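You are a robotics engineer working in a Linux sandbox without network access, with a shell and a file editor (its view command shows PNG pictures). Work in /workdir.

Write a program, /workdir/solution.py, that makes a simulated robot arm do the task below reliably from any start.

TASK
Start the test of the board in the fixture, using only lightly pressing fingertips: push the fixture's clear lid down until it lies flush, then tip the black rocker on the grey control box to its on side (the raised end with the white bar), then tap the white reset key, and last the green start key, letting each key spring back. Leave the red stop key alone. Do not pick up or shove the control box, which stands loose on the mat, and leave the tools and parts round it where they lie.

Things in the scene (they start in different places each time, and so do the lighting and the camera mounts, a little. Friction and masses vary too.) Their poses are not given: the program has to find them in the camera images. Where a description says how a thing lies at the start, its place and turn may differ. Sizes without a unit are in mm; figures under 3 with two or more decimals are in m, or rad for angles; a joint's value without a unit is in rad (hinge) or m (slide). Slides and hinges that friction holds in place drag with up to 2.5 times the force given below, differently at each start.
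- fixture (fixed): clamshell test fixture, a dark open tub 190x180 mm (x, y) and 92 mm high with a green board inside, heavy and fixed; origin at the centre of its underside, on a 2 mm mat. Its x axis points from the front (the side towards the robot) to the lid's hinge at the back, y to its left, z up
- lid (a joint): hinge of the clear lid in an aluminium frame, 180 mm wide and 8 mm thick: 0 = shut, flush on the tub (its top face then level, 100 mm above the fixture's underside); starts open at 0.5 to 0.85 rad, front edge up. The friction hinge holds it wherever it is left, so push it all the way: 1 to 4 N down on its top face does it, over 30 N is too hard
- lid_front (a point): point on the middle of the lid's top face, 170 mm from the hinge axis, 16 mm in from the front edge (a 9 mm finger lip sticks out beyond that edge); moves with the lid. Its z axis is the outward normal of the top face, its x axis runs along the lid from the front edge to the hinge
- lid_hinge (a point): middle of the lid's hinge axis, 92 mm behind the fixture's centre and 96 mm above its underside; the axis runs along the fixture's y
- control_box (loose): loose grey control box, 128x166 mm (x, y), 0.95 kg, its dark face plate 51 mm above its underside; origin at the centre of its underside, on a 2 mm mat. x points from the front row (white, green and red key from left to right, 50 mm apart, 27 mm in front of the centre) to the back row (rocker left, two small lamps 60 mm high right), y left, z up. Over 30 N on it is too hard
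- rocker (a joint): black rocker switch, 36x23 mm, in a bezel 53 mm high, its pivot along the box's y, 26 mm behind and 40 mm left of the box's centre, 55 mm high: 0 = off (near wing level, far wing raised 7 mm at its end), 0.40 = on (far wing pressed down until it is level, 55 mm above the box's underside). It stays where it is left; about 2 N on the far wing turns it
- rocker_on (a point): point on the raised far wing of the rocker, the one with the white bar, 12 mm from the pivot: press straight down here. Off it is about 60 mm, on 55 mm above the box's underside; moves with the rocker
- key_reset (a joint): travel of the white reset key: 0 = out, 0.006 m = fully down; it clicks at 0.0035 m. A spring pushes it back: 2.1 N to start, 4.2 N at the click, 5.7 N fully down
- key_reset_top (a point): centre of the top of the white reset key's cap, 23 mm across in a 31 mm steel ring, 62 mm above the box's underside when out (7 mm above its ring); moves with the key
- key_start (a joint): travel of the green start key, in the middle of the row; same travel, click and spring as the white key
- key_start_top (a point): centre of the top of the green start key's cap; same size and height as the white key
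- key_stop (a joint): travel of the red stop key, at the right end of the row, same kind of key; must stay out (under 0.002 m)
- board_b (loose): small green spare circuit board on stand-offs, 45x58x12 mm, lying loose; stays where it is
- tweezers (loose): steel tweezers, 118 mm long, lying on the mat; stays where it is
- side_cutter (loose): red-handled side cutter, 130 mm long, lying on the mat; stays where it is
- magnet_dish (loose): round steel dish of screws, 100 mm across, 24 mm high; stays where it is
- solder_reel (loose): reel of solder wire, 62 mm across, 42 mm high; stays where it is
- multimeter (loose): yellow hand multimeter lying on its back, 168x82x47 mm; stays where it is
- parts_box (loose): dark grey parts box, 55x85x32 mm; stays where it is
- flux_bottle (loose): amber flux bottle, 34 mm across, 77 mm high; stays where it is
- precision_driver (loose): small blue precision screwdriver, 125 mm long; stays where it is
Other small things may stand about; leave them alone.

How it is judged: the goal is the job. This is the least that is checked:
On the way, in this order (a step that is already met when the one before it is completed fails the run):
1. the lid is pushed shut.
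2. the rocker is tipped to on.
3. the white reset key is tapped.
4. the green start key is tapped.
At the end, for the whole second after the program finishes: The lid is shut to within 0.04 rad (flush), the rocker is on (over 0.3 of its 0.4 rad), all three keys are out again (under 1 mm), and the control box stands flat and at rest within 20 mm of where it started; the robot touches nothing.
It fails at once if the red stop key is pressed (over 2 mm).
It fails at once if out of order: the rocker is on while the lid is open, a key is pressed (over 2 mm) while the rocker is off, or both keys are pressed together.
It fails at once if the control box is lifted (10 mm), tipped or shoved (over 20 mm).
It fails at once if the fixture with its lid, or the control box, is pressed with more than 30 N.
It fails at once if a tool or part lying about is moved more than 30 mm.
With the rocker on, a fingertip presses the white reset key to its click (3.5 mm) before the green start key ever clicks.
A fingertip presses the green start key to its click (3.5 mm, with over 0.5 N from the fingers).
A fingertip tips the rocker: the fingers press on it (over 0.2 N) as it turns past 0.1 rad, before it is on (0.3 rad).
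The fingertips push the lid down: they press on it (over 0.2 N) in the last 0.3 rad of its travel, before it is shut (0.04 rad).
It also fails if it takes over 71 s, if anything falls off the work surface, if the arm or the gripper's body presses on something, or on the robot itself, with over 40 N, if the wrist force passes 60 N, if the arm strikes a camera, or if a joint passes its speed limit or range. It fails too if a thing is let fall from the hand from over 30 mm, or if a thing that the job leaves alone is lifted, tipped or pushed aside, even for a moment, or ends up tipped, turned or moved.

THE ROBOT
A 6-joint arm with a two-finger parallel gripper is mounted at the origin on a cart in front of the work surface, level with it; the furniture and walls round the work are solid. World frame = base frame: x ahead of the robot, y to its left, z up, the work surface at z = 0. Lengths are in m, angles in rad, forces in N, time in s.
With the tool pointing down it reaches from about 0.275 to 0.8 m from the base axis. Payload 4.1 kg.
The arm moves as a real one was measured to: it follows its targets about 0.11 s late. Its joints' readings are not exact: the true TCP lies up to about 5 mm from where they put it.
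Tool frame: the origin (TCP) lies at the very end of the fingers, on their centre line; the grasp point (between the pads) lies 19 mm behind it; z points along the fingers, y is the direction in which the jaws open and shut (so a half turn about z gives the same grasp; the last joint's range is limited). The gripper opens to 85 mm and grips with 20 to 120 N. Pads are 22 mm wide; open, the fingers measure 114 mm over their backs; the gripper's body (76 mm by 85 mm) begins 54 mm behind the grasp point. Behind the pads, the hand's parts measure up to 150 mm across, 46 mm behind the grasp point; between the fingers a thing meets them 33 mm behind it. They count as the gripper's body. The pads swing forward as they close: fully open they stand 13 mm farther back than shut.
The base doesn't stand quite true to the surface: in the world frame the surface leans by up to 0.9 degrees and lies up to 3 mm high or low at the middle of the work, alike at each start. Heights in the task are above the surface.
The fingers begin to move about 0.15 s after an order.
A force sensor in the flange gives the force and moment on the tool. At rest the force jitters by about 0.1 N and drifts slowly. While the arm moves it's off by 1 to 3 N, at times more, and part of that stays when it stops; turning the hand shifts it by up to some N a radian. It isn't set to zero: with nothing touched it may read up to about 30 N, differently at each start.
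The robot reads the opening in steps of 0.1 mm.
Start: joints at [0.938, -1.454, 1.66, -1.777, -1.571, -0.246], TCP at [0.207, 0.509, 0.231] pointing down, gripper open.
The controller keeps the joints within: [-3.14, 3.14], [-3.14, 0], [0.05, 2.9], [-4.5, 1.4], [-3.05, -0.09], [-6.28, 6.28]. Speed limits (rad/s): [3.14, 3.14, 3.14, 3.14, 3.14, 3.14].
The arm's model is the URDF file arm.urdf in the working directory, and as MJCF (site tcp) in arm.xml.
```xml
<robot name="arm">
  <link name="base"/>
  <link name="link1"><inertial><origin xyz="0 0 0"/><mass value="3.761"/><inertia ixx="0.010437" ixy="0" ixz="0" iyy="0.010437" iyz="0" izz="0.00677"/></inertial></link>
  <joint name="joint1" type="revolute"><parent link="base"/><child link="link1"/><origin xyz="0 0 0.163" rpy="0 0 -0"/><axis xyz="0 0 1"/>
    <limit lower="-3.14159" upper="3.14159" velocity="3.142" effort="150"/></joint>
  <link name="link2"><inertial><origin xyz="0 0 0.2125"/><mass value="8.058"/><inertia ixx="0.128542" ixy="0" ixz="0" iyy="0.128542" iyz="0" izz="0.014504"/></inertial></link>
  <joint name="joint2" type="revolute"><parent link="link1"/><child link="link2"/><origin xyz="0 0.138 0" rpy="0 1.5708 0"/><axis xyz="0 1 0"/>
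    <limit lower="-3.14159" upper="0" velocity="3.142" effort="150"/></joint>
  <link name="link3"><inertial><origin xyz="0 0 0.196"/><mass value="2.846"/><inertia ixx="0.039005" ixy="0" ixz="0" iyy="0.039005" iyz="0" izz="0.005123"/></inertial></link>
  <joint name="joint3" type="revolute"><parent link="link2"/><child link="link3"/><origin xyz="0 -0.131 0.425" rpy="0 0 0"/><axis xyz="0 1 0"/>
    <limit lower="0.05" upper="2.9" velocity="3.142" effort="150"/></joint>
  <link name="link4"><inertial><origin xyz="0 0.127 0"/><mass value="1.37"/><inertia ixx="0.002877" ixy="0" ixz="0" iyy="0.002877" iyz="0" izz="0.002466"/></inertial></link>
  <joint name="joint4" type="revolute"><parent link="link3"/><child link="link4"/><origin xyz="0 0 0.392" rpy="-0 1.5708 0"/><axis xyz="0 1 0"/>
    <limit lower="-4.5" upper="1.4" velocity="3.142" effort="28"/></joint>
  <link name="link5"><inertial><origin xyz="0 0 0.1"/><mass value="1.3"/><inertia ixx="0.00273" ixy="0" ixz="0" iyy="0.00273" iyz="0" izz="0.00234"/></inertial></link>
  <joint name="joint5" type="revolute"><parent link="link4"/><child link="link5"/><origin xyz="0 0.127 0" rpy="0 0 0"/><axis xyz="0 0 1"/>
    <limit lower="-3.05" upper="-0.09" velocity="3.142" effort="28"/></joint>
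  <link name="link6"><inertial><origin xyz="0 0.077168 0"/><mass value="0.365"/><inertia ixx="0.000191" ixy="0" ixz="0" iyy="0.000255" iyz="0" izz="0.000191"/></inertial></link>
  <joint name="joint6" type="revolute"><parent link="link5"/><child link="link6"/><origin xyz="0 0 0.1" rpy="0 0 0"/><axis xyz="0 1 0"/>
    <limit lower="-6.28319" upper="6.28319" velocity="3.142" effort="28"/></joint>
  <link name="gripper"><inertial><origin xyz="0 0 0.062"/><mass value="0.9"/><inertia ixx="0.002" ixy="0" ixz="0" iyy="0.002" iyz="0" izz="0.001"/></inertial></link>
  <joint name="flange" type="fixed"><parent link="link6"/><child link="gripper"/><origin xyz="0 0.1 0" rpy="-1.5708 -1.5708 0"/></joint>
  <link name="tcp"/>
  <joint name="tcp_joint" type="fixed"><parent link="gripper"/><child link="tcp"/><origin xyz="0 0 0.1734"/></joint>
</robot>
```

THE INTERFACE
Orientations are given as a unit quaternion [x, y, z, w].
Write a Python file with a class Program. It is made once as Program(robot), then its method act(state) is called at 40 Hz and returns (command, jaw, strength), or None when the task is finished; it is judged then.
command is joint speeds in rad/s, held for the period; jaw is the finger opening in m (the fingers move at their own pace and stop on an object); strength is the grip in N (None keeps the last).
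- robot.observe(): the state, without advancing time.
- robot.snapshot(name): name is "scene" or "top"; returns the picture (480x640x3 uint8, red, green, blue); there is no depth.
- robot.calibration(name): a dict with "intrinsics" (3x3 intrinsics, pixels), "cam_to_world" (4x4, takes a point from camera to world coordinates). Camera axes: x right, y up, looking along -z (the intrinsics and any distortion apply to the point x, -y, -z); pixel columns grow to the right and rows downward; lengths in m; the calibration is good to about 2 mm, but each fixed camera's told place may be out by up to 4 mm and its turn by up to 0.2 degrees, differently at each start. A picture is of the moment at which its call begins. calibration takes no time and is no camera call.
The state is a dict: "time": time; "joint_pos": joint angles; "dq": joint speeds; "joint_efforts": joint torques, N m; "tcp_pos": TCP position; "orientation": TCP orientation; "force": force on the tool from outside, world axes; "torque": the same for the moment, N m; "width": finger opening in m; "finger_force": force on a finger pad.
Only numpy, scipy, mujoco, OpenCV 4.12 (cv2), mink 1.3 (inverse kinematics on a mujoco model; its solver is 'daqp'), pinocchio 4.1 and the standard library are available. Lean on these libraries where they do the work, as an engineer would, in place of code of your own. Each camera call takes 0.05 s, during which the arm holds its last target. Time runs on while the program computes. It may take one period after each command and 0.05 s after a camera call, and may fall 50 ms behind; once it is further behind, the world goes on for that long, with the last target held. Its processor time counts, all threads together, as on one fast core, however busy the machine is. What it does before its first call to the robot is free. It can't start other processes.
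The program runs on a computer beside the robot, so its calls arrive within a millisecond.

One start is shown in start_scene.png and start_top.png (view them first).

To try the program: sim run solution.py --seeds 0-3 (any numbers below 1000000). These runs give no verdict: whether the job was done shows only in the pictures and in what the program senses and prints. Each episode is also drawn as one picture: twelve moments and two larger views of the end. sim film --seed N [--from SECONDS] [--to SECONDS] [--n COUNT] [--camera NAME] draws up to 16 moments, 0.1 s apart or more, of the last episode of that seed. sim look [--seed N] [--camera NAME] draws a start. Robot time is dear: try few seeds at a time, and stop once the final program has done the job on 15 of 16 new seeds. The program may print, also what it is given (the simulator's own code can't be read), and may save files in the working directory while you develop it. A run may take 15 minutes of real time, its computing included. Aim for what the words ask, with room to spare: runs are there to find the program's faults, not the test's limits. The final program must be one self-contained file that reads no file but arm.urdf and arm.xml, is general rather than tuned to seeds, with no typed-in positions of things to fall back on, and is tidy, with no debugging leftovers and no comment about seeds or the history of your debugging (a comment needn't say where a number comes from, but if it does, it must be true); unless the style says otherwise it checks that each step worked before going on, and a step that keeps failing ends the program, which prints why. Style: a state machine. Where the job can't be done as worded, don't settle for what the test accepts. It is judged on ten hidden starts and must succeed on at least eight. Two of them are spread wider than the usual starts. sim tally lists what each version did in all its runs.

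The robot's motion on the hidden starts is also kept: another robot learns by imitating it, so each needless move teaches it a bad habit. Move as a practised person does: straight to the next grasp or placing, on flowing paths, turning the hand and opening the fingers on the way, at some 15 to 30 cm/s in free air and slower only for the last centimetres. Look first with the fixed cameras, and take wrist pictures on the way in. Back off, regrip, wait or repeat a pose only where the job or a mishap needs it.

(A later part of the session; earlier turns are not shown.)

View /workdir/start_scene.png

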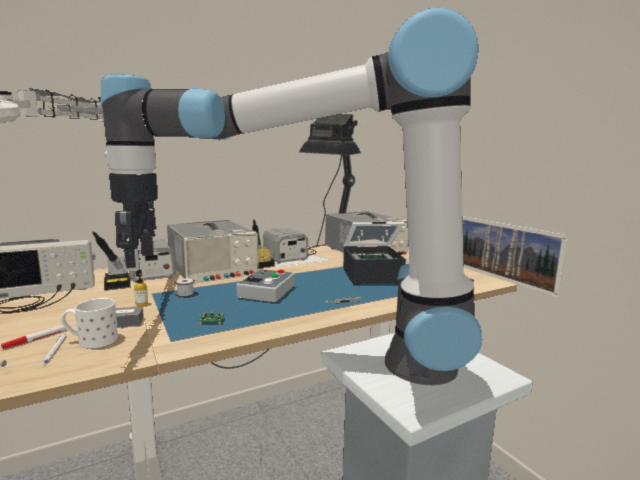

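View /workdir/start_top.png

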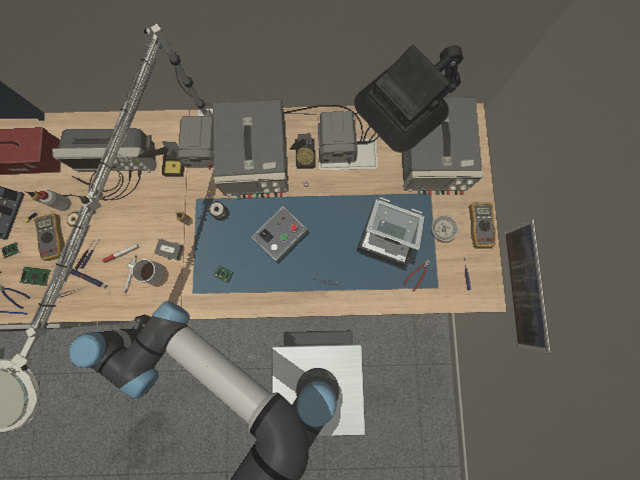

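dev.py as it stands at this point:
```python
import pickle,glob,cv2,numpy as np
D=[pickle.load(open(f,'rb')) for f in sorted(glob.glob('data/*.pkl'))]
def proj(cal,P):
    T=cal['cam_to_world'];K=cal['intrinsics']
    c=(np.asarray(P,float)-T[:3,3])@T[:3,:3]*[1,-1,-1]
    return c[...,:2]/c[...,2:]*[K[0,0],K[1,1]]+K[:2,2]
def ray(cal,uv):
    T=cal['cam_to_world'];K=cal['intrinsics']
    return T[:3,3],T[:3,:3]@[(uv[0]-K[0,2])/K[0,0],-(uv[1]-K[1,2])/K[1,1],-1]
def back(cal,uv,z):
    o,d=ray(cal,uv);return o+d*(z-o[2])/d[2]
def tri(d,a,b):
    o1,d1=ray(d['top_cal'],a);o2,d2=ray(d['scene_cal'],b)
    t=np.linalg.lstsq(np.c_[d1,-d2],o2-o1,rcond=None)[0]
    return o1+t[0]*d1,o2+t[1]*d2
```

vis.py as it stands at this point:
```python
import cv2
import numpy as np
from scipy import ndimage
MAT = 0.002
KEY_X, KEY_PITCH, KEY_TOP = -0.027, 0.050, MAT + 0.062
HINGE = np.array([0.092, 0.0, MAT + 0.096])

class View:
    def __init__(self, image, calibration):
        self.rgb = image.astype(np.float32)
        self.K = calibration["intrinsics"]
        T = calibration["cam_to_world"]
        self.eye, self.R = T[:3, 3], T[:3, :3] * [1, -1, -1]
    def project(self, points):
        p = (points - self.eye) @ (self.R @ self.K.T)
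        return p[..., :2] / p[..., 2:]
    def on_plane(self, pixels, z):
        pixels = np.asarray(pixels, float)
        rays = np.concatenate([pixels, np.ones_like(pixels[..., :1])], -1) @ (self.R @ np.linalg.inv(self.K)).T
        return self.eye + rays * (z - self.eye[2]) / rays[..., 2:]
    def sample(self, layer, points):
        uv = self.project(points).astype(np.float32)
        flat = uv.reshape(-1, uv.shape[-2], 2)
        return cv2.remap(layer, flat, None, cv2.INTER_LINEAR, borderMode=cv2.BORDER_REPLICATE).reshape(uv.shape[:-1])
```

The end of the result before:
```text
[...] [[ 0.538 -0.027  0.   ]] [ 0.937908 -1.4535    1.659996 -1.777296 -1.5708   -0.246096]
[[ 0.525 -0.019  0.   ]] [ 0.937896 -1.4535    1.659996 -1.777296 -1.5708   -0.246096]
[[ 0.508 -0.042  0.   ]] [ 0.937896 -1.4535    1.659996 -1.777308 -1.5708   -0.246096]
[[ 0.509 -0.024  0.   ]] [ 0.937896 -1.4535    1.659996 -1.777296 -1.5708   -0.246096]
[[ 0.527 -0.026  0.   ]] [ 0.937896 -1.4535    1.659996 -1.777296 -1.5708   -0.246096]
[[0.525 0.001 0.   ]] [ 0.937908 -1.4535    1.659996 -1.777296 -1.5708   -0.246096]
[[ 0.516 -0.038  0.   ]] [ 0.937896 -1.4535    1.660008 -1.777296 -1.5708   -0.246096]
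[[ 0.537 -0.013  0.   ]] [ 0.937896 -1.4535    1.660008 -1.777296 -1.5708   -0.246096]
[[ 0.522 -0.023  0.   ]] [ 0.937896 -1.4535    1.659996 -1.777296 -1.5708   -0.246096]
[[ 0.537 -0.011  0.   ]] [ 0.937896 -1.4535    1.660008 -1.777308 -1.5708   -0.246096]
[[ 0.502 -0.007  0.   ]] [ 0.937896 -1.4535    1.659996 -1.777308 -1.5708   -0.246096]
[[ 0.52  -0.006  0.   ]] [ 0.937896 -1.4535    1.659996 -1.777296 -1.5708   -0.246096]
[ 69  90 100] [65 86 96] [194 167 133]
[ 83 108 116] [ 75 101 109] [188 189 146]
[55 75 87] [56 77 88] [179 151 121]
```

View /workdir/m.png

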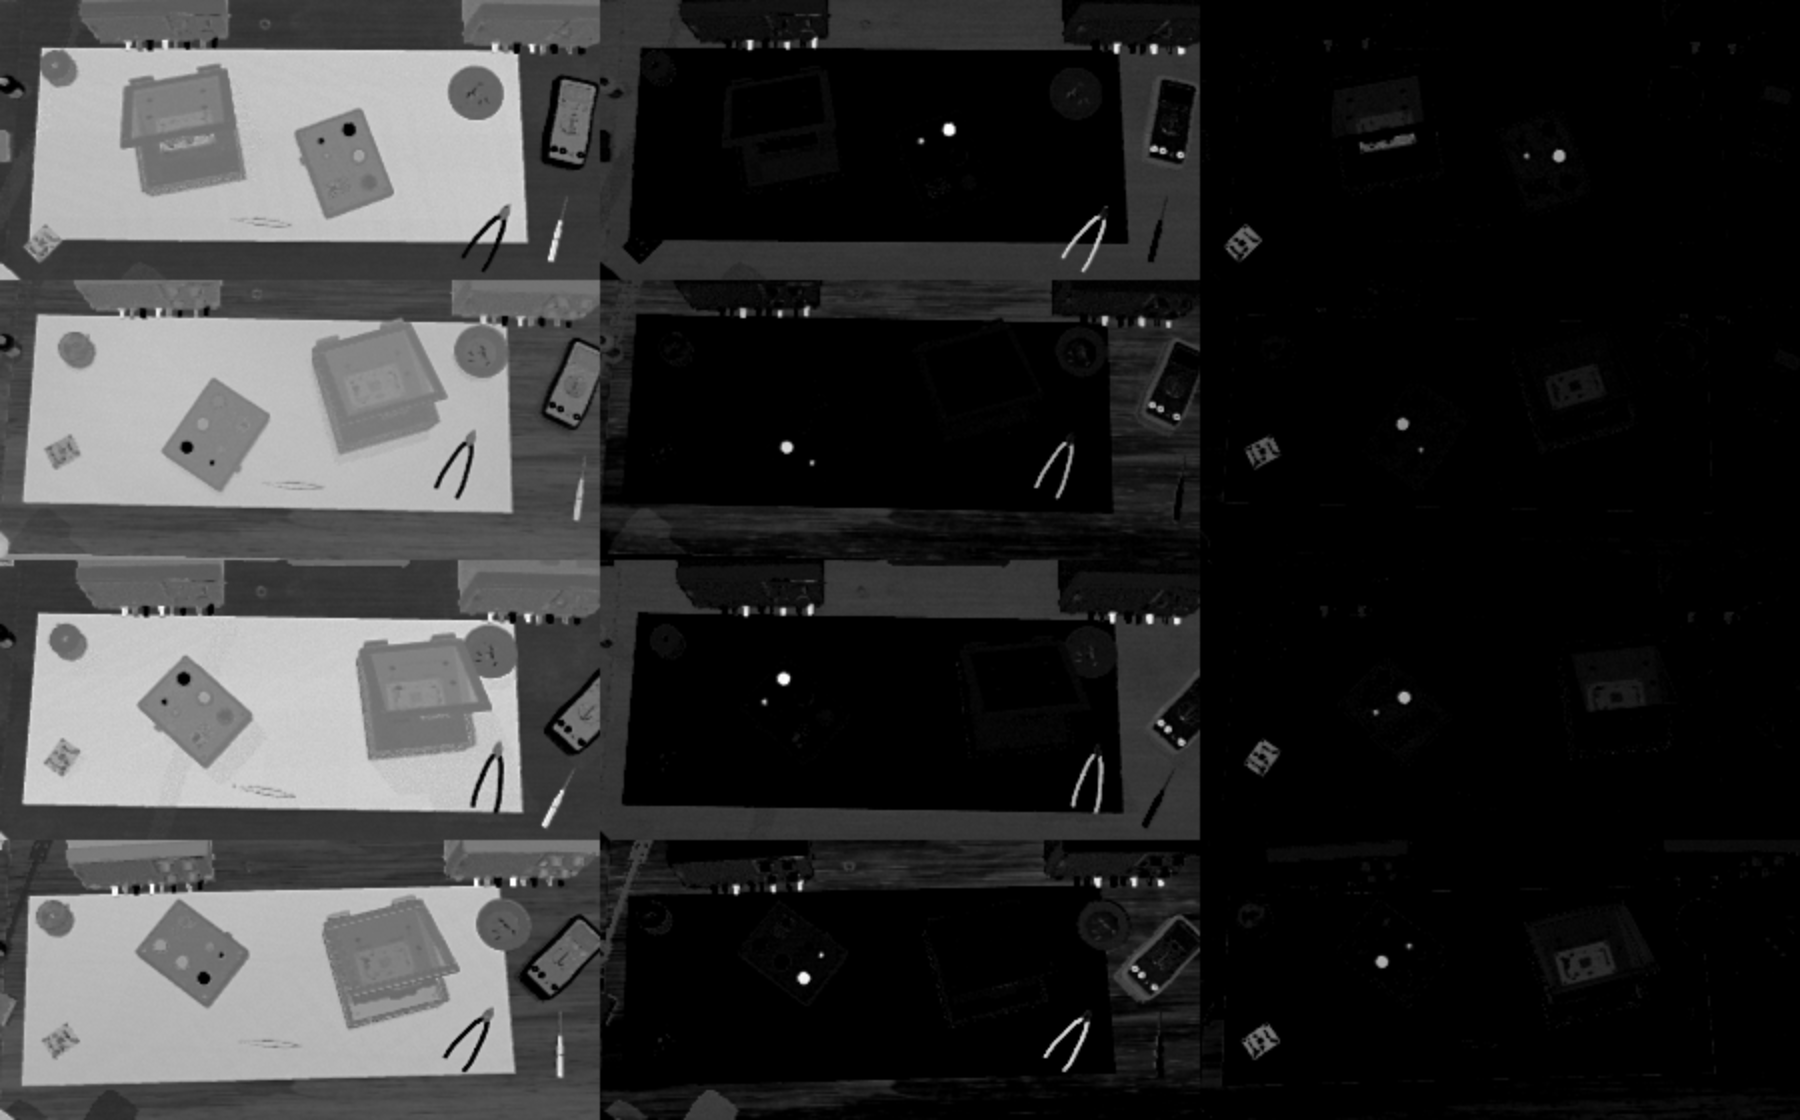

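```bash
cd /workdir; cat > vis.py <<'E'
import itertools

import cv2
import numpy as np
from scipy import ndimage, optimize

MAT = 0.002
TUB = np.array(list(itertools.product((-0.095, 0.095), (-0.09, 0.09), (MAT, MAT + 0.092))))
HINGE = np.array([0.092, 0.0, MAT + 0.096])
LID_LENGTH, LID_HALF_WIDTH, LID_HALF_THICKNESS = 0.186, 0.09, 0.004
BOX_FACE = np.array([[-0.064, -0.083, MAT + 0.051], [0.064, -0.083, MAT + 0.051],
                     [0.064, 0.083, MAT + 0.051], [-0.064, 0.083, MAT + 0.051]])
KEYS = {"white": np.array([-0.027, 0.05, MAT + 0.062]),
        "green": np.array([-0.027, 0.0, MAT + 0.062]),
        "red": np.array([-0.027, -0.05, MAT + 0.062])}
KEY_RADIUS = 0.0115
ROCKER_PIVOT = np.array([0.026, 0.04, MAT + 0.055])


class Failure(Exception):
    """A step could not be done; the message says why."""


def place(pose, points):
    """World coordinates of points given in the frame of a thing standing at (x, y, yaw)."""
    c, s = np.cos(pose[2]), np.sin(pose[2])
    return np.asarray(points) @ [[c, s, 0], [-s, c, 0], [0, 0, 1]] + [pose[0], pose[1], 0]


def on_lid(angle, points):
    """Fixture coordinates of lid points (distance from the hinge, y, height over the lid's mid-plane)."""
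    c, s = np.cos(angle), np.sin(angle)
    return HINGE + np.asarray(points) @ [[-c, 0, s], [0, 1, 0], [s, 0, c]]


class View:
    """A picture with its calibration and colour ratios, which shadows hardly change."""

    def __init__(self, image, calibration):
        pose = calibration["cam_to_world"]
        self.eye = pose[:3, 3]
        self.to_pixels = (pose[:3, :3] * [1, -1, -1]) @ calibration["intrinsics"].T
        r, g, b = cv2.split(image.astype(np.float32))
        self.blue = (b - r) / (b + r + 20)
        self.colour = {"red": (r - np.maximum(g, b)) / (r + 20),
                       "green": (g - np.maximum(r, b)) / (g + 20),
                       "white": np.log(np.minimum(r, np.minimum(g, b)) + 20)}

    def project(self, points):
        p = (points - self.eye) @ self.to_pixels
        return p[..., :2] / p[..., 2:]

    def on_plane(self, pixel, z):
        ray = np.linalg.solve(self.to_pixels.T, [pixel[0], pixel[1], 1.0])
        return self.eye + ray * (z - self.eye[2]) / ray[2]

    def sample(self, layer, points):
        pixels = self.project(points).astype(np.float32).reshape(1, -1, 2)
        return cv2.remap(layer, pixels, None, cv2.INTER_LINEAR, borderMode=cv2.BORDER_REPLICATE)[0]


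def circle(radius, n=16):
    a = np.linspace(0, 2 * np.pi, n, endpoint=False)
    return radius * np.c_[np.cos(a), np.sin(a), np.zeros(n)]


def key_contrast(view, colour, centre):
    """How much more of its colour a key cap at centre would have than its surroundings."""
    layer = view.colour[colour]
    cap = view.sample(layer, centre + circle(0.6 * KEY_RADIUS))
    around = view.sample(layer, centre + circle(1.8 * KEY_RADIUS))
    return np.percentile(cap, 25) - np.percentile(around, 75)


def key_candidates(view, colour):
    """Centres of the spots of that colour that have the size of a key cap."""
    _, _, stats, centres = cv2.connectedComponentsWithStats((view.colour[colour] > 0.2).astype(np.uint8))
    spots = [view.on_plane(c, KEYS[colour][2]) for c, s in zip(centres, stats) if 12 <= s[cv2.CC_STAT_AREA] <= 90]
    return [p for p in spots if key_contrast(view, colour, p) > 0.1]


def find_box(top):
    """(x, y, yaw) of the control box, from its row of keys."""
    best, best_score = None, 0.0
    for green, red in itertools.product(key_candidates(top, "green"), key_candidates(top, "red")):
        if abs(np.linalg.norm(green - red) - 0.05) > 0.008:
            continue
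        yaw = np.arctan2(red[0] - green[0], green[1] - red[1])
        pose = np.r_[(green - place([0, 0, yaw], KEYS["green"]))[:2], yaw]
        scores = [key_contrast(top, c, place(pose, p)) for c, p in KEYS.items()]
        if sum(scores) > best_score:
            best, best_score = pose, sum(scores)
    if best is None:
        raise Failure("the control box's keys are not to be seen")
    inside = np.vstack([circle(0.5 * KEY_RADIUS), circle(0.85 * KEY_RADIUS)])
    around = circle(1.5 * KEY_RADIUS, 32)
    layers = {c: cv2.GaussianBlur(top.colour[c], (0, 0), 0.8) for c in KEYS}

    def misfit(pose):
        return sum(top.sample(layers[c], place(pose, p + around)).mean()
                   - top.sample(layers[c], place(pose, p + inside)).mean() for c, p in KEYS.items())

    return refine(misfit, best, [0.002, 0.002, 0.03]).x


def refine(cost, start, steps, evaluations=150):
    steps = np.asarray(steps)
    simplex = np.vstack([np.zeros(len(steps)), np.eye(len(steps))])
    result = optimize.minimize(lambda u: cost(start + u * steps), simplex[0], method="Nelder-Mead",
                               options={"initial_simplex": simplex, "xatol": 0.03, "fatol": np.inf,
                                        "maxfev": evaluations})
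    result.x = start + result.x * steps
    return result


def things_on_mat(top):
    """A map of the top picture: +1 where something hides the blue mat, -1 on the mat, 0 beyond it."""
    blue = cv2.GaussianBlur(top.blue, (0, 0), 0.7)
    labels, _ = ndimage.label(cv2.blur(blue, (5, 5)) > 0.07)
    sizes = np.bincount(labels.ravel())
    ...
E
python - <<'E'
from dev import *
from vis import *
import time
for d in D:
    t=time.time();v=View(d['top'],d['top_cal']);s=View(d['scene'],d['scene_cal']);b=find_box(v)
    out=[]
    for c in ('green','red'):
        P=place(b,KEYS[c]);uv=s.project(P);u,w=np.round(uv).astype(int)
        L=(s.colour[c][w-6:w+7,u-7:u+8]-.2).clip(0)
        if L.sum()>0:
            cy,cx=ndimage.center_of_mass(L);out+=list((np.array([cx+u-7,cy+w-6])-uv)*np.linalg.norm(P-s.eye)/396*1000)
    print(b.round(3),np.round([key_contrast(v,c,place(b,p)) for c,p in KEYS.items()],2),np.round(out,1),'mat',np.median(v.blue[200:285,210:430]).round(2),'face',np.median(v.sample(v.blue,place(b,BOX_FACE*[.8,.8,1]))).round(3),round(time.time()-t,3))
E
```

```text
[ 0.486 -0.115  1.917] [0.72 0.39 0.66] [6.9 5.8 5.6 7.7] mat 0.16 face -0.006 0.04
[ 0.491 -0.309 -1.533] [0.77 0.4  0.66] [1.3 7.9 0.  8.2] mat 0.15 face -0.01 0.025
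[0.529 0.059 0.768] [0.71 0.41 0.66] [1.1 2.7 1.3 4.2] mat 0.16 face -0.022 0.029
[ 0.45  -0.127 -0.405] [0.59 0.35 0.57] [-4.9 -1.1 -6.2 -1.8] mat 0.16 face -0.005 0.026
[0.495 0.234 2.988] [0.54 0.41 0.66] [-3.9  1.  -5.  -1.9] mat 0.18 face -0.003 0.026
[ 0.575  0.207 -1.984] [0.56 0.42 0.63] [-6.2  1.7 -5.   0.5] mat 0.15 face -0.019 0.027
[ 0.485 -0.239  0.201] [0.53 0.38 0.62] [3.3 5.4 3.8 6. ] mat 0.17 face -0.007 0.025
[ 0.475  0.093 -2.14 ] [0.42 0.35 0.54] [-3.8 -1.2 -3.5 -1.5] mat 0.15 face 0.009 0.025
[ 0.577  0.134 -0.665] [0.55 0.42 0.57] [-3.1 -2.9 -2.  -4.1] mat 0.13 face -0.02 0.025
[ 0.562  0.159 -2.51 ] [0.5  0.37 0.59] [ 2.1  3.5 -1.  -0.2] mat 0.16 face -0.011 0.025
[ 0.513  0.253 -0.814] [0.69 0.38 0.6 ] [ 0.4 -1.4  1.4 -1.2] mat 0.13 face -0.012 0.031
[0.509 0.14  2.42 ] [0.79 0.41 0.65] [-3.   3.3 -7.4  1.6] mat 0.18 face -0.008 0.029
[0.582 0.248 2.424] [0.61 0.39 0.65] [4.3 0.6 3.2 1.4] mat 0.17 face 0.004 0.03
[ 0.549  0.224 -2.39 ] [0.76 0.41 0.67] [-0.4 -0.4 -1.9 -3.7] mat 0.17 face -0.011 0.028
[0.551 0.177 0.393] [0.67 0.35 0.6 ] [ 1.  -0.2  1.7  0.4] mat 0.14 face -0.002 0.025
[ 0.586 -0.201  2.955] [0.41 0.35 0.53] [7.2 8.6 7.7 7.3] mat 0.13 face -0.004 0.026
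```

```bash
cd /workdir; python - <<'E'
s=open('vis.py').read()
s=s[:s.index('def things_on_mat')]
s+='''def things_on_mat(top):
    """A map of the top picture: +1 where something hides the blue mat, -1 on the mat, 0 beyond it."""
    labels, _ = ndimage.label(cv2.blur(top.blue, (5, 5)) > 0.08)
    sizes = np.bincount(labels.ravel())[1:]
    if not len(sizes):
        raise Failure("the mat is not to be seen")
    mat = (labels == 1 + sizes.argmax()).astype(np.uint8)
    outline = cv2.fillConvexPoly(np.zeros_like(mat), cv2.convexHull(cv2.findNonZero(mat)), 1)
    share = top.blue / np.median(top.blue[mat > 0])
    return (np.clip(3 * (0.55 - share), -1, 1) * outline).astype(np.float32)


def fill(image, pixels, value):
    hull = cv2.convexHull(np.round(pixels * 16).astype(np.int32))
    return cv2.fillConvexPoly(image, hull, value, cv2.LINE_AA, 4)


LID = np.array(list(itertools.product((0, LID_LENGTH), (-LID_HALF_WIDTH, LID_HALF_WIDTH),
                                      (-LID_HALF_THICKNESS, LID_HALF_THICKNESS))))


def lid_border(inset):
    """Points along the four sides of the lid's top face, that far in from its edges."""
    u = np.linspace(0.1, 0.9, 12)
    along, across, one = u * LID_LENGTH, (2 * u - 1) * LID_HALF_WIDTH, np.ones_like(u)
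    side = (LID_HALF_WIDTH - inset) * one
    sides = [(along, side), (along, -side), (inset * one, across), ((LID_LENGTH - inset) * one, across)]
    return np.vstack([np.c_[r, y, LID_HALF_THICKNESS * one] for r, y in sides])


def find_fixture(top, box):
    """(x, y, yaw, lid angle) of the fixture, from its outline on the mat and the lid's bright frame."""
    things = things_on_mat(top)
    things[fill(np.zeros(things.shape, np.uint8), top.project(place(box, BOX_FACE * [1.1, 1.1, 1])), 1) > 0] = 0
    row, column = np.unravel_index(cv2.blur(things, (45, 45)).argmax(), things.shape)
    middle = top.on_plane((column, row), HINGE[2])
    corner = np.maximum([column - 70, row - 70], 0)
    window = things[corner[1]:row + 70, corner[0]:column + 70]
    brightness = cv2.GaussianBlur(top.colour["white"], (0, 0), 0.8)
    border = np.vstack([lid_border(inset) for inset in (-0.005, 0.007, 0.022)])

    def agreement(pose):
        outline = np.zeros(window.shape, np.uint8)
        for part in (TUB, on_lid(pose[3], LID)):
            fill(outline, top.project(place(pose, part)) - corner, 255)
        outside, frame, pane = top.sample(brightness, place(pose, on_lid(pose[3], border))).reshape(3, -1)
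        framed = np.clip(frame - outside, 0, 0.5).mean() + np.clip(frame - pane, 0, 0.2).mean()
        return np.vdot(outline.astype(np.float32), window) / 255 / 3000, framed

    def misfit(pose):
        covered, framed = agreement(pose)
        return -covered - 0.4 * framed

    steps = np.array([0.01, 0.01, 0.15, 0.1])
    fits = [refine(misfit, np.r_[middle[:2], yaw, angle], steps, 70)
            for yaw in (-0.4, 0.0, 0.4) for angle in (0.55, 0.8)]
    pose = refine(misfit, min(fits, key=lambda f: f.fun).x, steps / 3).x
    print(np.round(agreement(pose),2),np.round([f.fun for f in fits],2))
    return pose
'''
open('vis.py','w').write(s)
E
cat > show.py <<'E'
from dev import *
from vis import *
import time,sys
cv2.setNumThreads(1)
A=[];B=[]
def draw(v,img,f,b,c,S=4,h=55):
    c=np.round(v.project(c)).astype(int)-h
    im=cv2.resize(img[c[1]:c[1]+2*h,c[0]:c[0]+2*h],None,fx=S,fy=S,interpolation=cv2.INTER_CUBIC)
    for P,col in ((place(f,TUB[[1,3,7,5]]),(255,255,0)),(place(f,TUB[[0,2,6,4]]),(0,255,255)),(place(f,on_lid(f[3],LID[[1,3,7,5]])),(255,0,0)),(place(b,BOX_FACE),(0,255,0)),(place(b,ROCKER_PIVOT+np.array([[-.018,-.0115,0],[.018,-.0115,0],[.018,.0115,0],[-.018,.0115,0]])),(0,255,0))):
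        cv2.polylines(im,[np.round((v.project(P)-c+.5)*S-.5).astype(np.int32)],True,col,1)
    return im
for d in D[int(sys.argv[1]):][:16]:
    t=time.process_time();v=View(d['top'],d['top_cal']);b=find_box(v);f=find_fixture(v,b);print(f.round(3),round(time.process_time()-t,2))
    s=View(d['scene'],d['scene_cal']);c=np.r_[f[:2],.11]
    A.append(draw(v,d['top'],f,b,c));B.append(draw(s,d['scene'],f,b,c))
for n,ims in (('m.png',A),('m2.png',B)):
    cv2.imwrite(n,np.vstack([np.hstack(ims[i:i+4]) for i in range(0,len(ims),4)])[...,::-1])
E
python show.py 0
```

View /workdir/m.png

View /workdir/m2.png

```text
[0.96 0.57] [-1.13 -1.13 -1.14 -1.18 -1.18 -1.18]
[0.533 0.164 0.192 0.8  ] 0.1
[0.96 0.47] [-1.1  -1.15 -1.11 -1.15 -1.15 -1.15]
[0.522 0.18  0.176 0.667] 0.07
[1.05 0.49] [-1.18 -1.24 -1.24 -1.24 -1.24 -1.22]
[ 0.468 -0.272 -0.051  0.758] 0.07
[0.96 0.6 ] [-1.19 -1.19 -1.2  -1.19 -1.13 -1.01]
[ 0.526  0.23  -0.241  0.653] 0.07
[0.96 0.49] [-1.16 -1.16 -1.15 -1.16 -1.16 -1.16]
[ 0.537 -0.178  0.056  0.802] 0.07
[0.89 0.48] [-1.04 -1.08 -1.08 -1.07 -0.98 -0.96]
[ 0.542 -0.214 -0.28   0.707] 0.07
[0.99 0.65] [-1.25 -1.25 -1.25 -1.09 -1.   -0.96]
[ 0.581  0.233 -0.113  0.623] 0.07
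[0.95 0.58] [-1.15 -1.14 -1.18 -1.18 -1.18 -1.18]
[ 0.56  -0.191  0.29   0.553] 0.07
[0.9  0.64] [-1.09 -1.15 -1.15 -1.13 -1.15 -1.15]
[ 0.538 -0.213  0.212  0.601] 0.07
[0.98 0.45] [-1.16 -1.16 -1.15 -1.16 -1.15 -1.13]
[ 0.594 -0.172  0.12   0.63 ] 0.07
[0.97 0.5 ] [-1.16 -1.16 -1.16 -1.16 -1.15 -1.16]
[ 0.52  -0.187 -0.001  0.79 ] 0.07
[1.05 0.5 ] [-1.25 -1.25 -1.25 -1.25 -1.24 -1.11]
[ 0.533 -0.251  0.11   0.662] 0.08
[0.9  0.63] [-1.15 -1.15 -1.15 -1.15 -1.14 -1.  ]
[ 0.525 -0.188 -0.094  0.529] 0.09
[0.99 0.46] [-1.12 -1.17 -1.17 -1.17 -1.17 -1.17]
[ 0.555 -0.178  0.084  0.738] 0.08
[0.96 0.63] [-1.21 -1.2  -1.21 -1.18 -1.16 -1.16]
[ 0.562 -0.081 -0.44   0.612] 0.09
[1.   0.45] [-1.12 -1.18 -1.18 -1.18 -1.18 -1.18]
[0.577 0.194 0.046 0.753] 0.07
```

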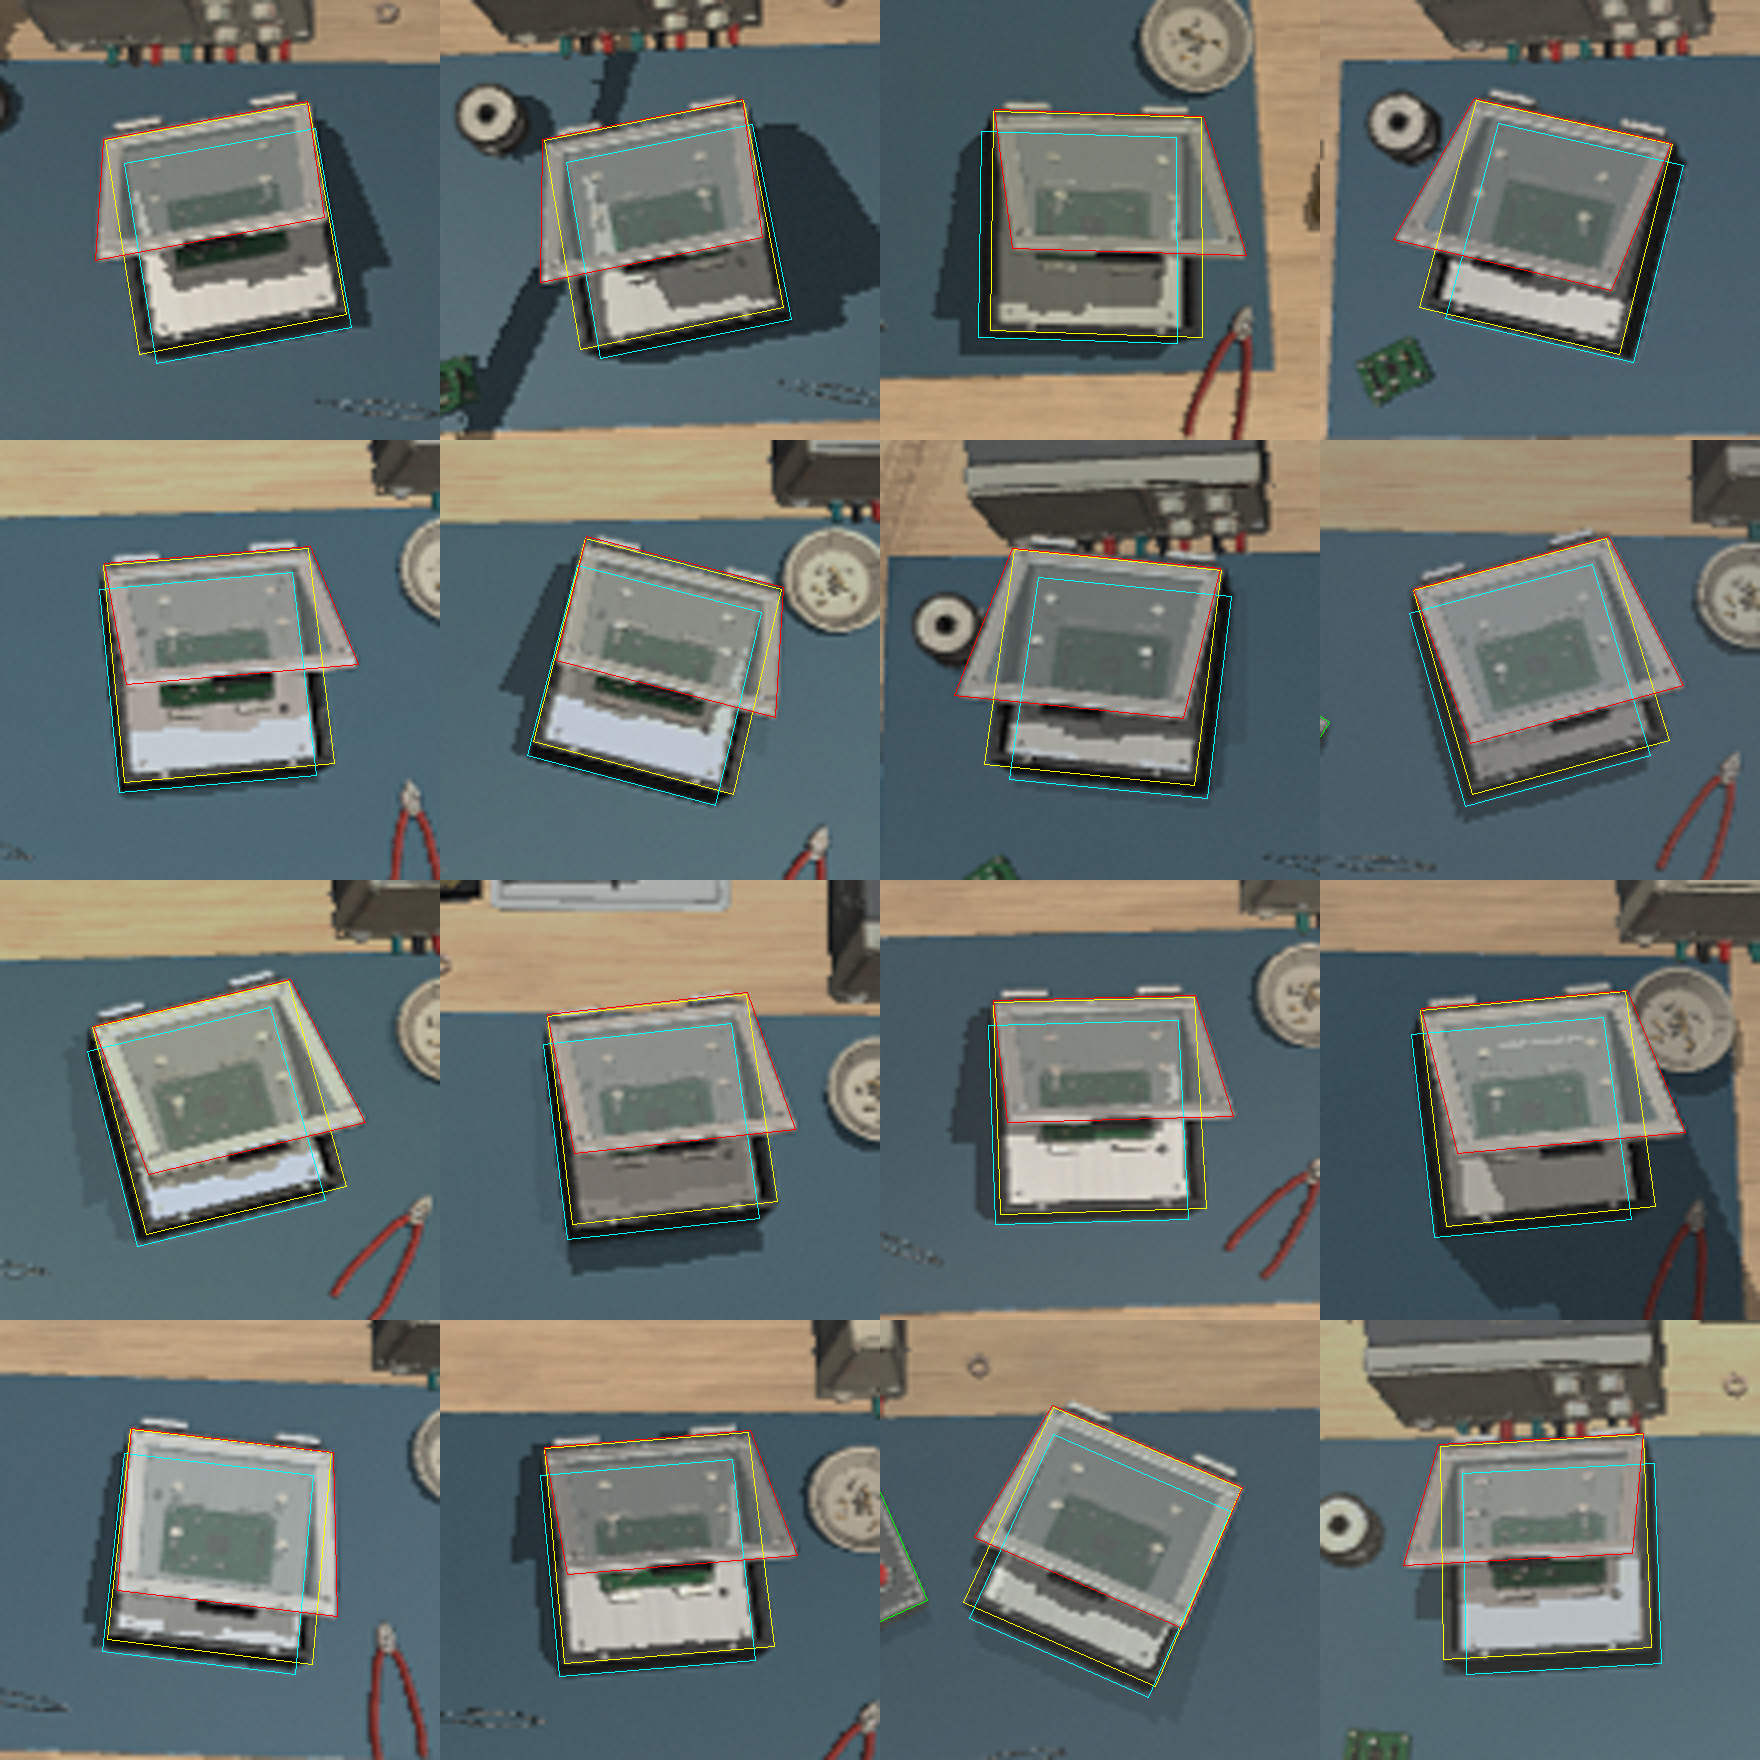

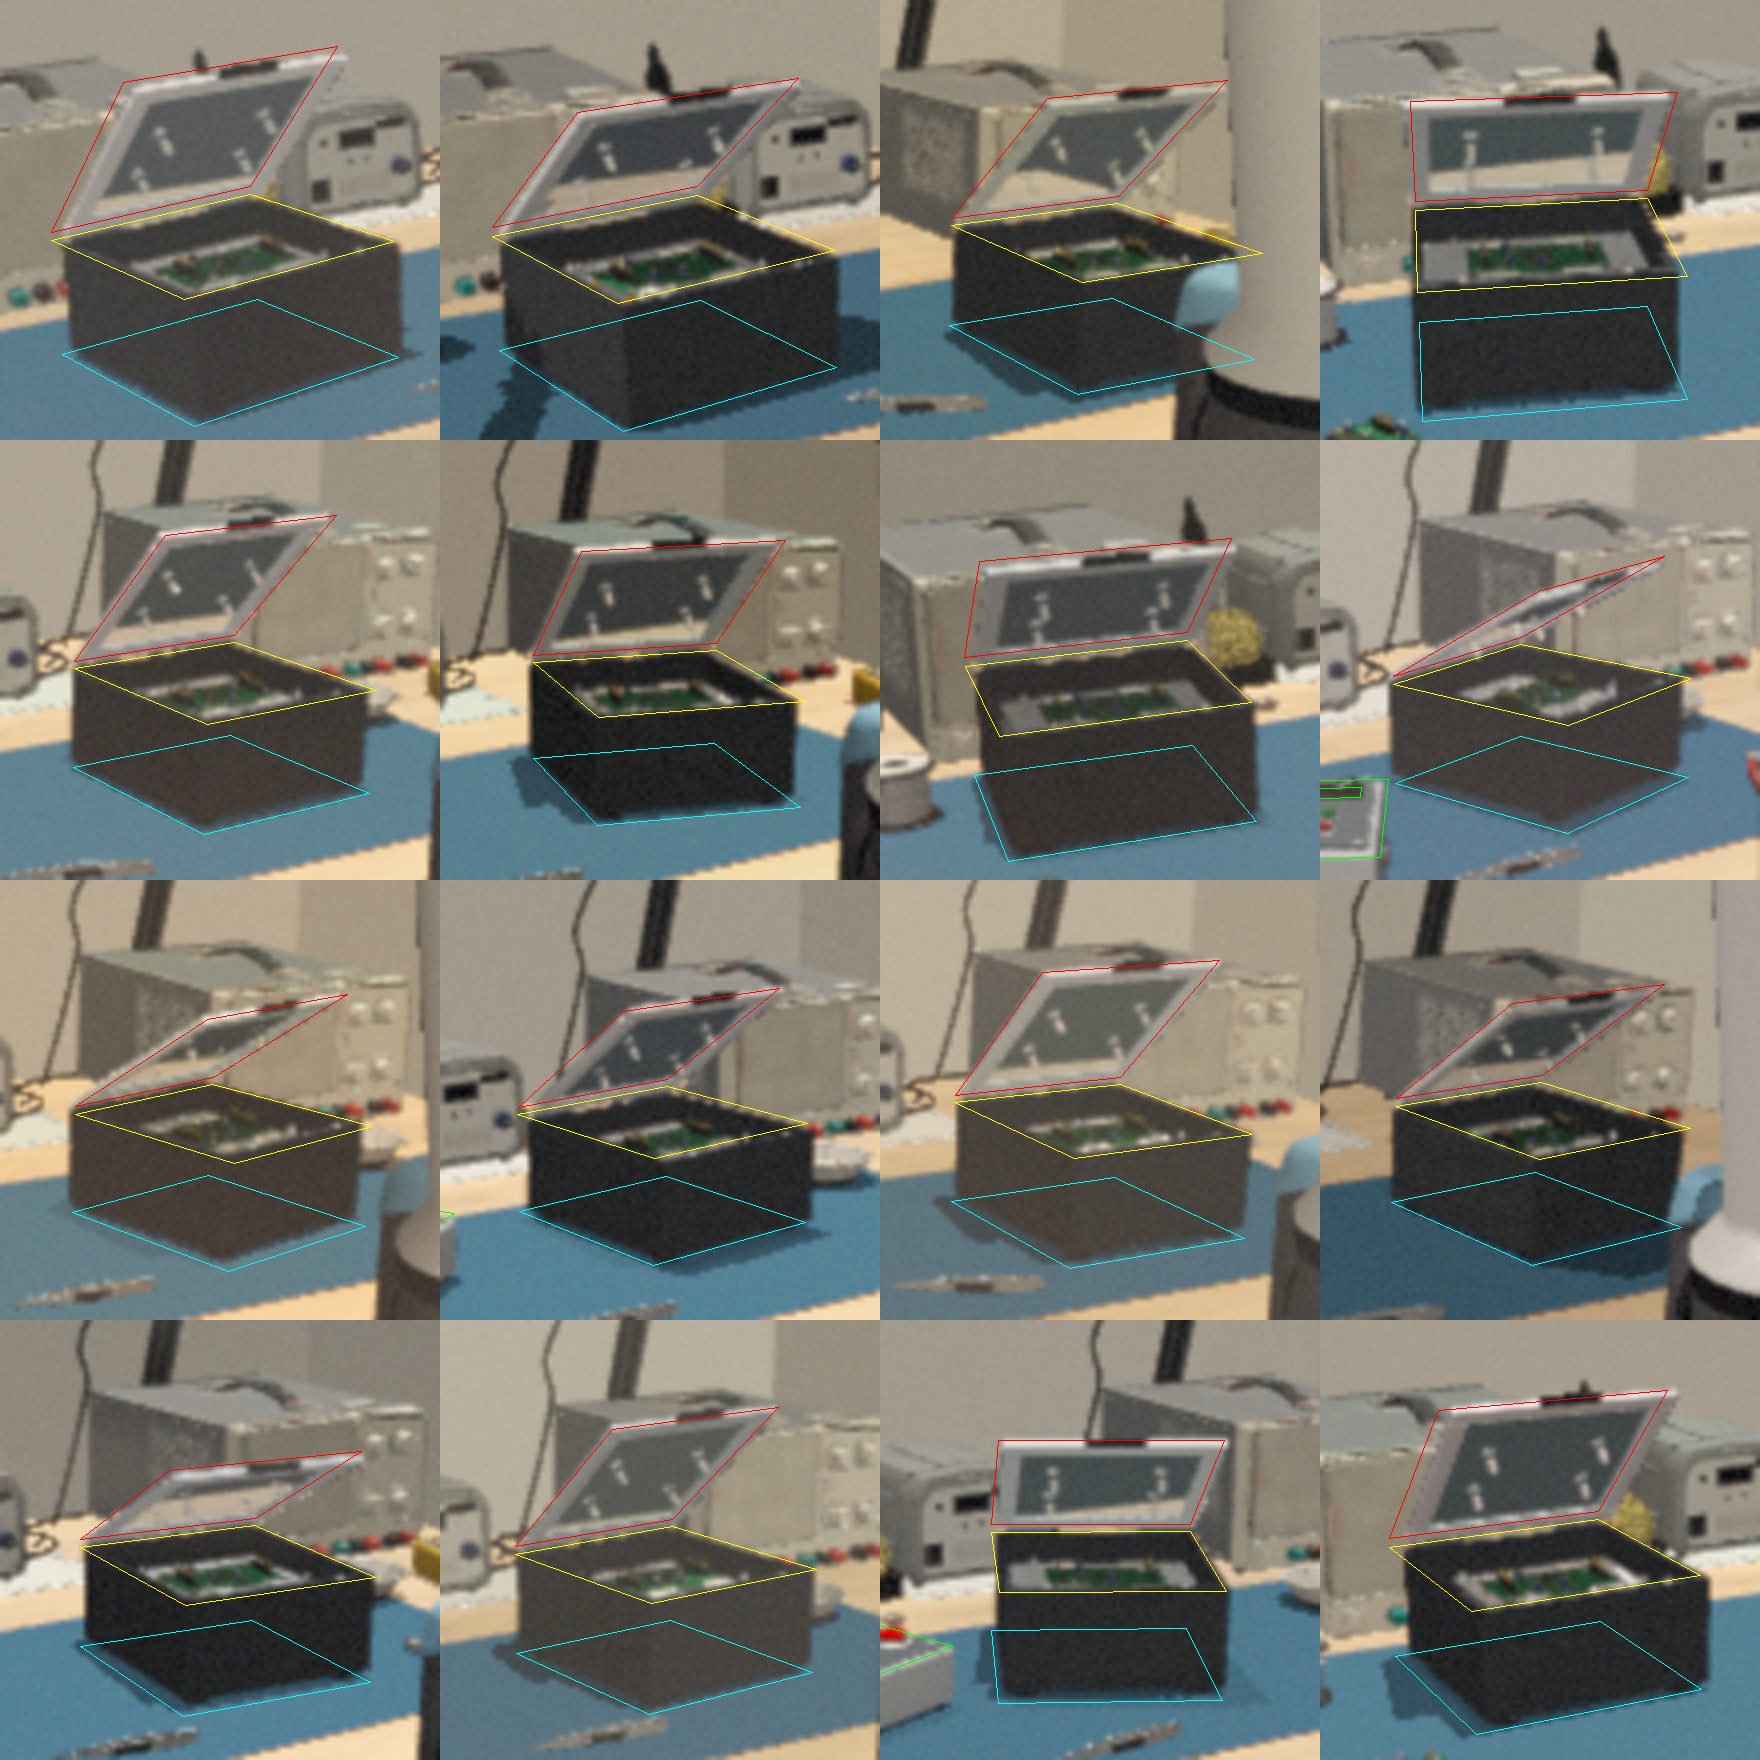

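```bash
cd /workdir; sed -i '/print(np.round(agreement/d' vis.py
cat > exp.py <<'E'

import mink, mujoco, pickle, time
from scipy.interpolate import BSpline
DT=0.025
UP=np.array([0,0,1.])
class Arm:
    def __init__(self):
        self.config = mink.Configuration(mujoco.MjModel.from_xml_path("arm.xml"))
        self.task = mink.FrameTask("tcp", "site", position_cost=1.0, orientation_cost=0.5)
    def command(self, position, yaw):
        down = mink.SO3(np.array([0.0, np.cos(yaw / 2), np.sin(yaw / 2), 0.0]))
        self.task.set_target(mink.SE3.from_rotation_and_translation(down, position))
        v = mink.solve_ik(self.config, [self.task], DT, "daqp", damping=1e-6)
        v = v / max(1, np.abs(v).max()/2)
        self.config.integrate_inplace(v, DT)
        return v
def curve(c,n=200):
    c=np.array(c);k=min(3,len(c)-1)
    return BSpline(np.r_[[0]*k,np.linspace(0,1,len(c)-k+1),[1]*k],c,k)(np.linspace(0,1,n))
def timed(P,cap,v0,v1,acc=0.7):
    ds=np.linalg.norm(np.diff(P,axis=0),axis=1);T=np.diff(P,axis=0)/ds[:,None]
    k=np.r_[0,np.linalg.norm(np.diff(T,axis=0),axis=1)/ds[1:],0]
    v=np.minimum(cap,np.sqrt(acc/(k+1e-6)));v[0]=v0;v[-1]=v1
    for i in range(len(ds)): v[i+1]=min(v[i+1],np.sqrt(v[i]**2+2*acc*ds[i]))
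    for i in range(len(ds))[::-1]: v[i]=min(v[i],np.sqrt(v[i+1]**2+2*acc*ds[i]))
    t=np.r_[0,np.cumsum(2*ds/(v[1:]+v[:-1]))]
    tt=np.linspace(0,t[-1],int(round(t[-1]/DT))+1)[1:]
    return np.array([np.interp(tt,t,p) for p in P.T]).T
class Program:
    def __init__(s,robot):
        s.arm=Arm();s.r=robot;s.g=s.run();s.log=[];s.tag='';s.pics={}
    def act(s,st):
        s.st=st
        try: p,y=next(s.g)
        except StopIteration:
            pickle.dump((s.log,s.pics,s.box,s.fix),open('logs/%.3f.pkl'%s.box[0],'wb'));print('logs/%.3f.pkl'%s.box[0]);return None
        s.p,s.y=p,y
        s.log.append(dict(st,tag=s.tag,target=p))
        return s.arm.command(p,y),0.0,20
    def go(s,P,yaw,cap,v0,v1,frac=0.8):
        Q=timed(P,cap,v0,v1);u=np.clip(np.arange(1,len(Q)+1)/len(Q)/frac,0,1);y0=s.y
        for p,w in zip(Q,u*u*(3-2*u)): yield p,y0+(yaw-y0)*w
    def press(s,depth,F,v=0.008):
        f0=np.mean([l['force'][2] for l in s.log[-4:]]);p=s.p
        for i in range(int(depth/v/DT)):
            if s.st['force'][2]-f0>F: break
            yield p-UP*v*DT*(i+1),s.y
        s.tag+='_hold'
        for i in range(12): yield s.p,s.y
    def snap(s,n):
        s.pics[n]=(s.r.snapshot('top'),s.r.calibration('top'),s.r.snapshot('scene'),s.r.calibration('scene'),s.st)
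    def run(s):
        top=View(s.r.snapshot('top'),s.r.calibration('top'));s.box=box=find_box(top);s.fix=fix=find_fixture(top,box)
        st=s.st;s.arm.config.update(st['joint_pos']);s.p=st['tcp_pos'];s.y=2*np.arctan2(st['orientation'][1],st['orientation'][0])
        tip=lambda a:place(fix,on_lid(a,[0.168,0,0.004])+[0.011,0,0])
        a=fix[3];s.tag='reach'
        arc=np.array([tip(x) for x in np.linspace(a+.08,.08,100)]);t=arc[0]-arc[1];t/=np.linalg.norm(t)
        high=arc[0]+t*0.07
        P=curve([s.p,(s.p+high)/2*[1,1,0]+UP*(high[2]+.01),high,arc[0]])
        yield from s.go(P,fix[2],.28,0,.08)
        s.tag='arc';yield from s.go(arc,fix[2],.1,.08,.008)
        s.tag='lid';yield from s.press(.03,5)
        s.snap('lid')
        yaw=s.y+(box[2]-s.y+np.pi/2)%np.pi-np.pi/2
        for n,pt,h,F in (('rocker',ROCKER_PIVOT+[.015,0,.007],.06,9),('white',KEYS['white'],.02,9),('green',KEYS['green'],.02,9)):
            q=place(box,pt)+UP*.010;z=s.p[2]+h+(0 if n=='rocker' else .015)
            s.tag='to_'+n;yield from s.go(curve([s.p,[*s.p[:2],z],[*q[:2],z],q]),yaw,.28,0,.008)
            s.tag=n;yield from s.press(.032,F)
            s.snap(n)
        s.tag='up';yield from s.go(curve([s.p,s.p+UP*.06]),yaw,.2,0,0)
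        for i in range(8): yield s.p,s.y
        s.snap('end')
E
mkdir -p logs; cat vis.py exp.py > t1.py; sim run t1.py --seeds 0,2; python -c "import matplotlib"
```

```text
seed 0: ran (17.89 s, 0.09 s of it while the program computed)
  peaks (forces smoothed over 0.04 s; joint_speed as a share of its limit): {'wrist_N': 26.44, 'joint_speed': 0.37}
  printed:
    logs/0.486.pkl
seed 2: ran (18.8 s, 0.07 s of it while the program computed)
  peaks (forces smoothed over 0.04 s; joint_speed as a share of its limit): {'wrist_N': 20.66, 'joint_speed': 0.53}
  printed:
    logs/0.491.pkl
seed 0 drawn, picture: /workdir/pics/film_18_0.png
seed 2 drawn, picture: /workdir/pics/film_18_2.png
2 run
Traceback (most recent call last):
  File "<string>", line 1, in <module>
    import matplotlib
ModuleNotFoundError: No module named 'matplotlib'
```

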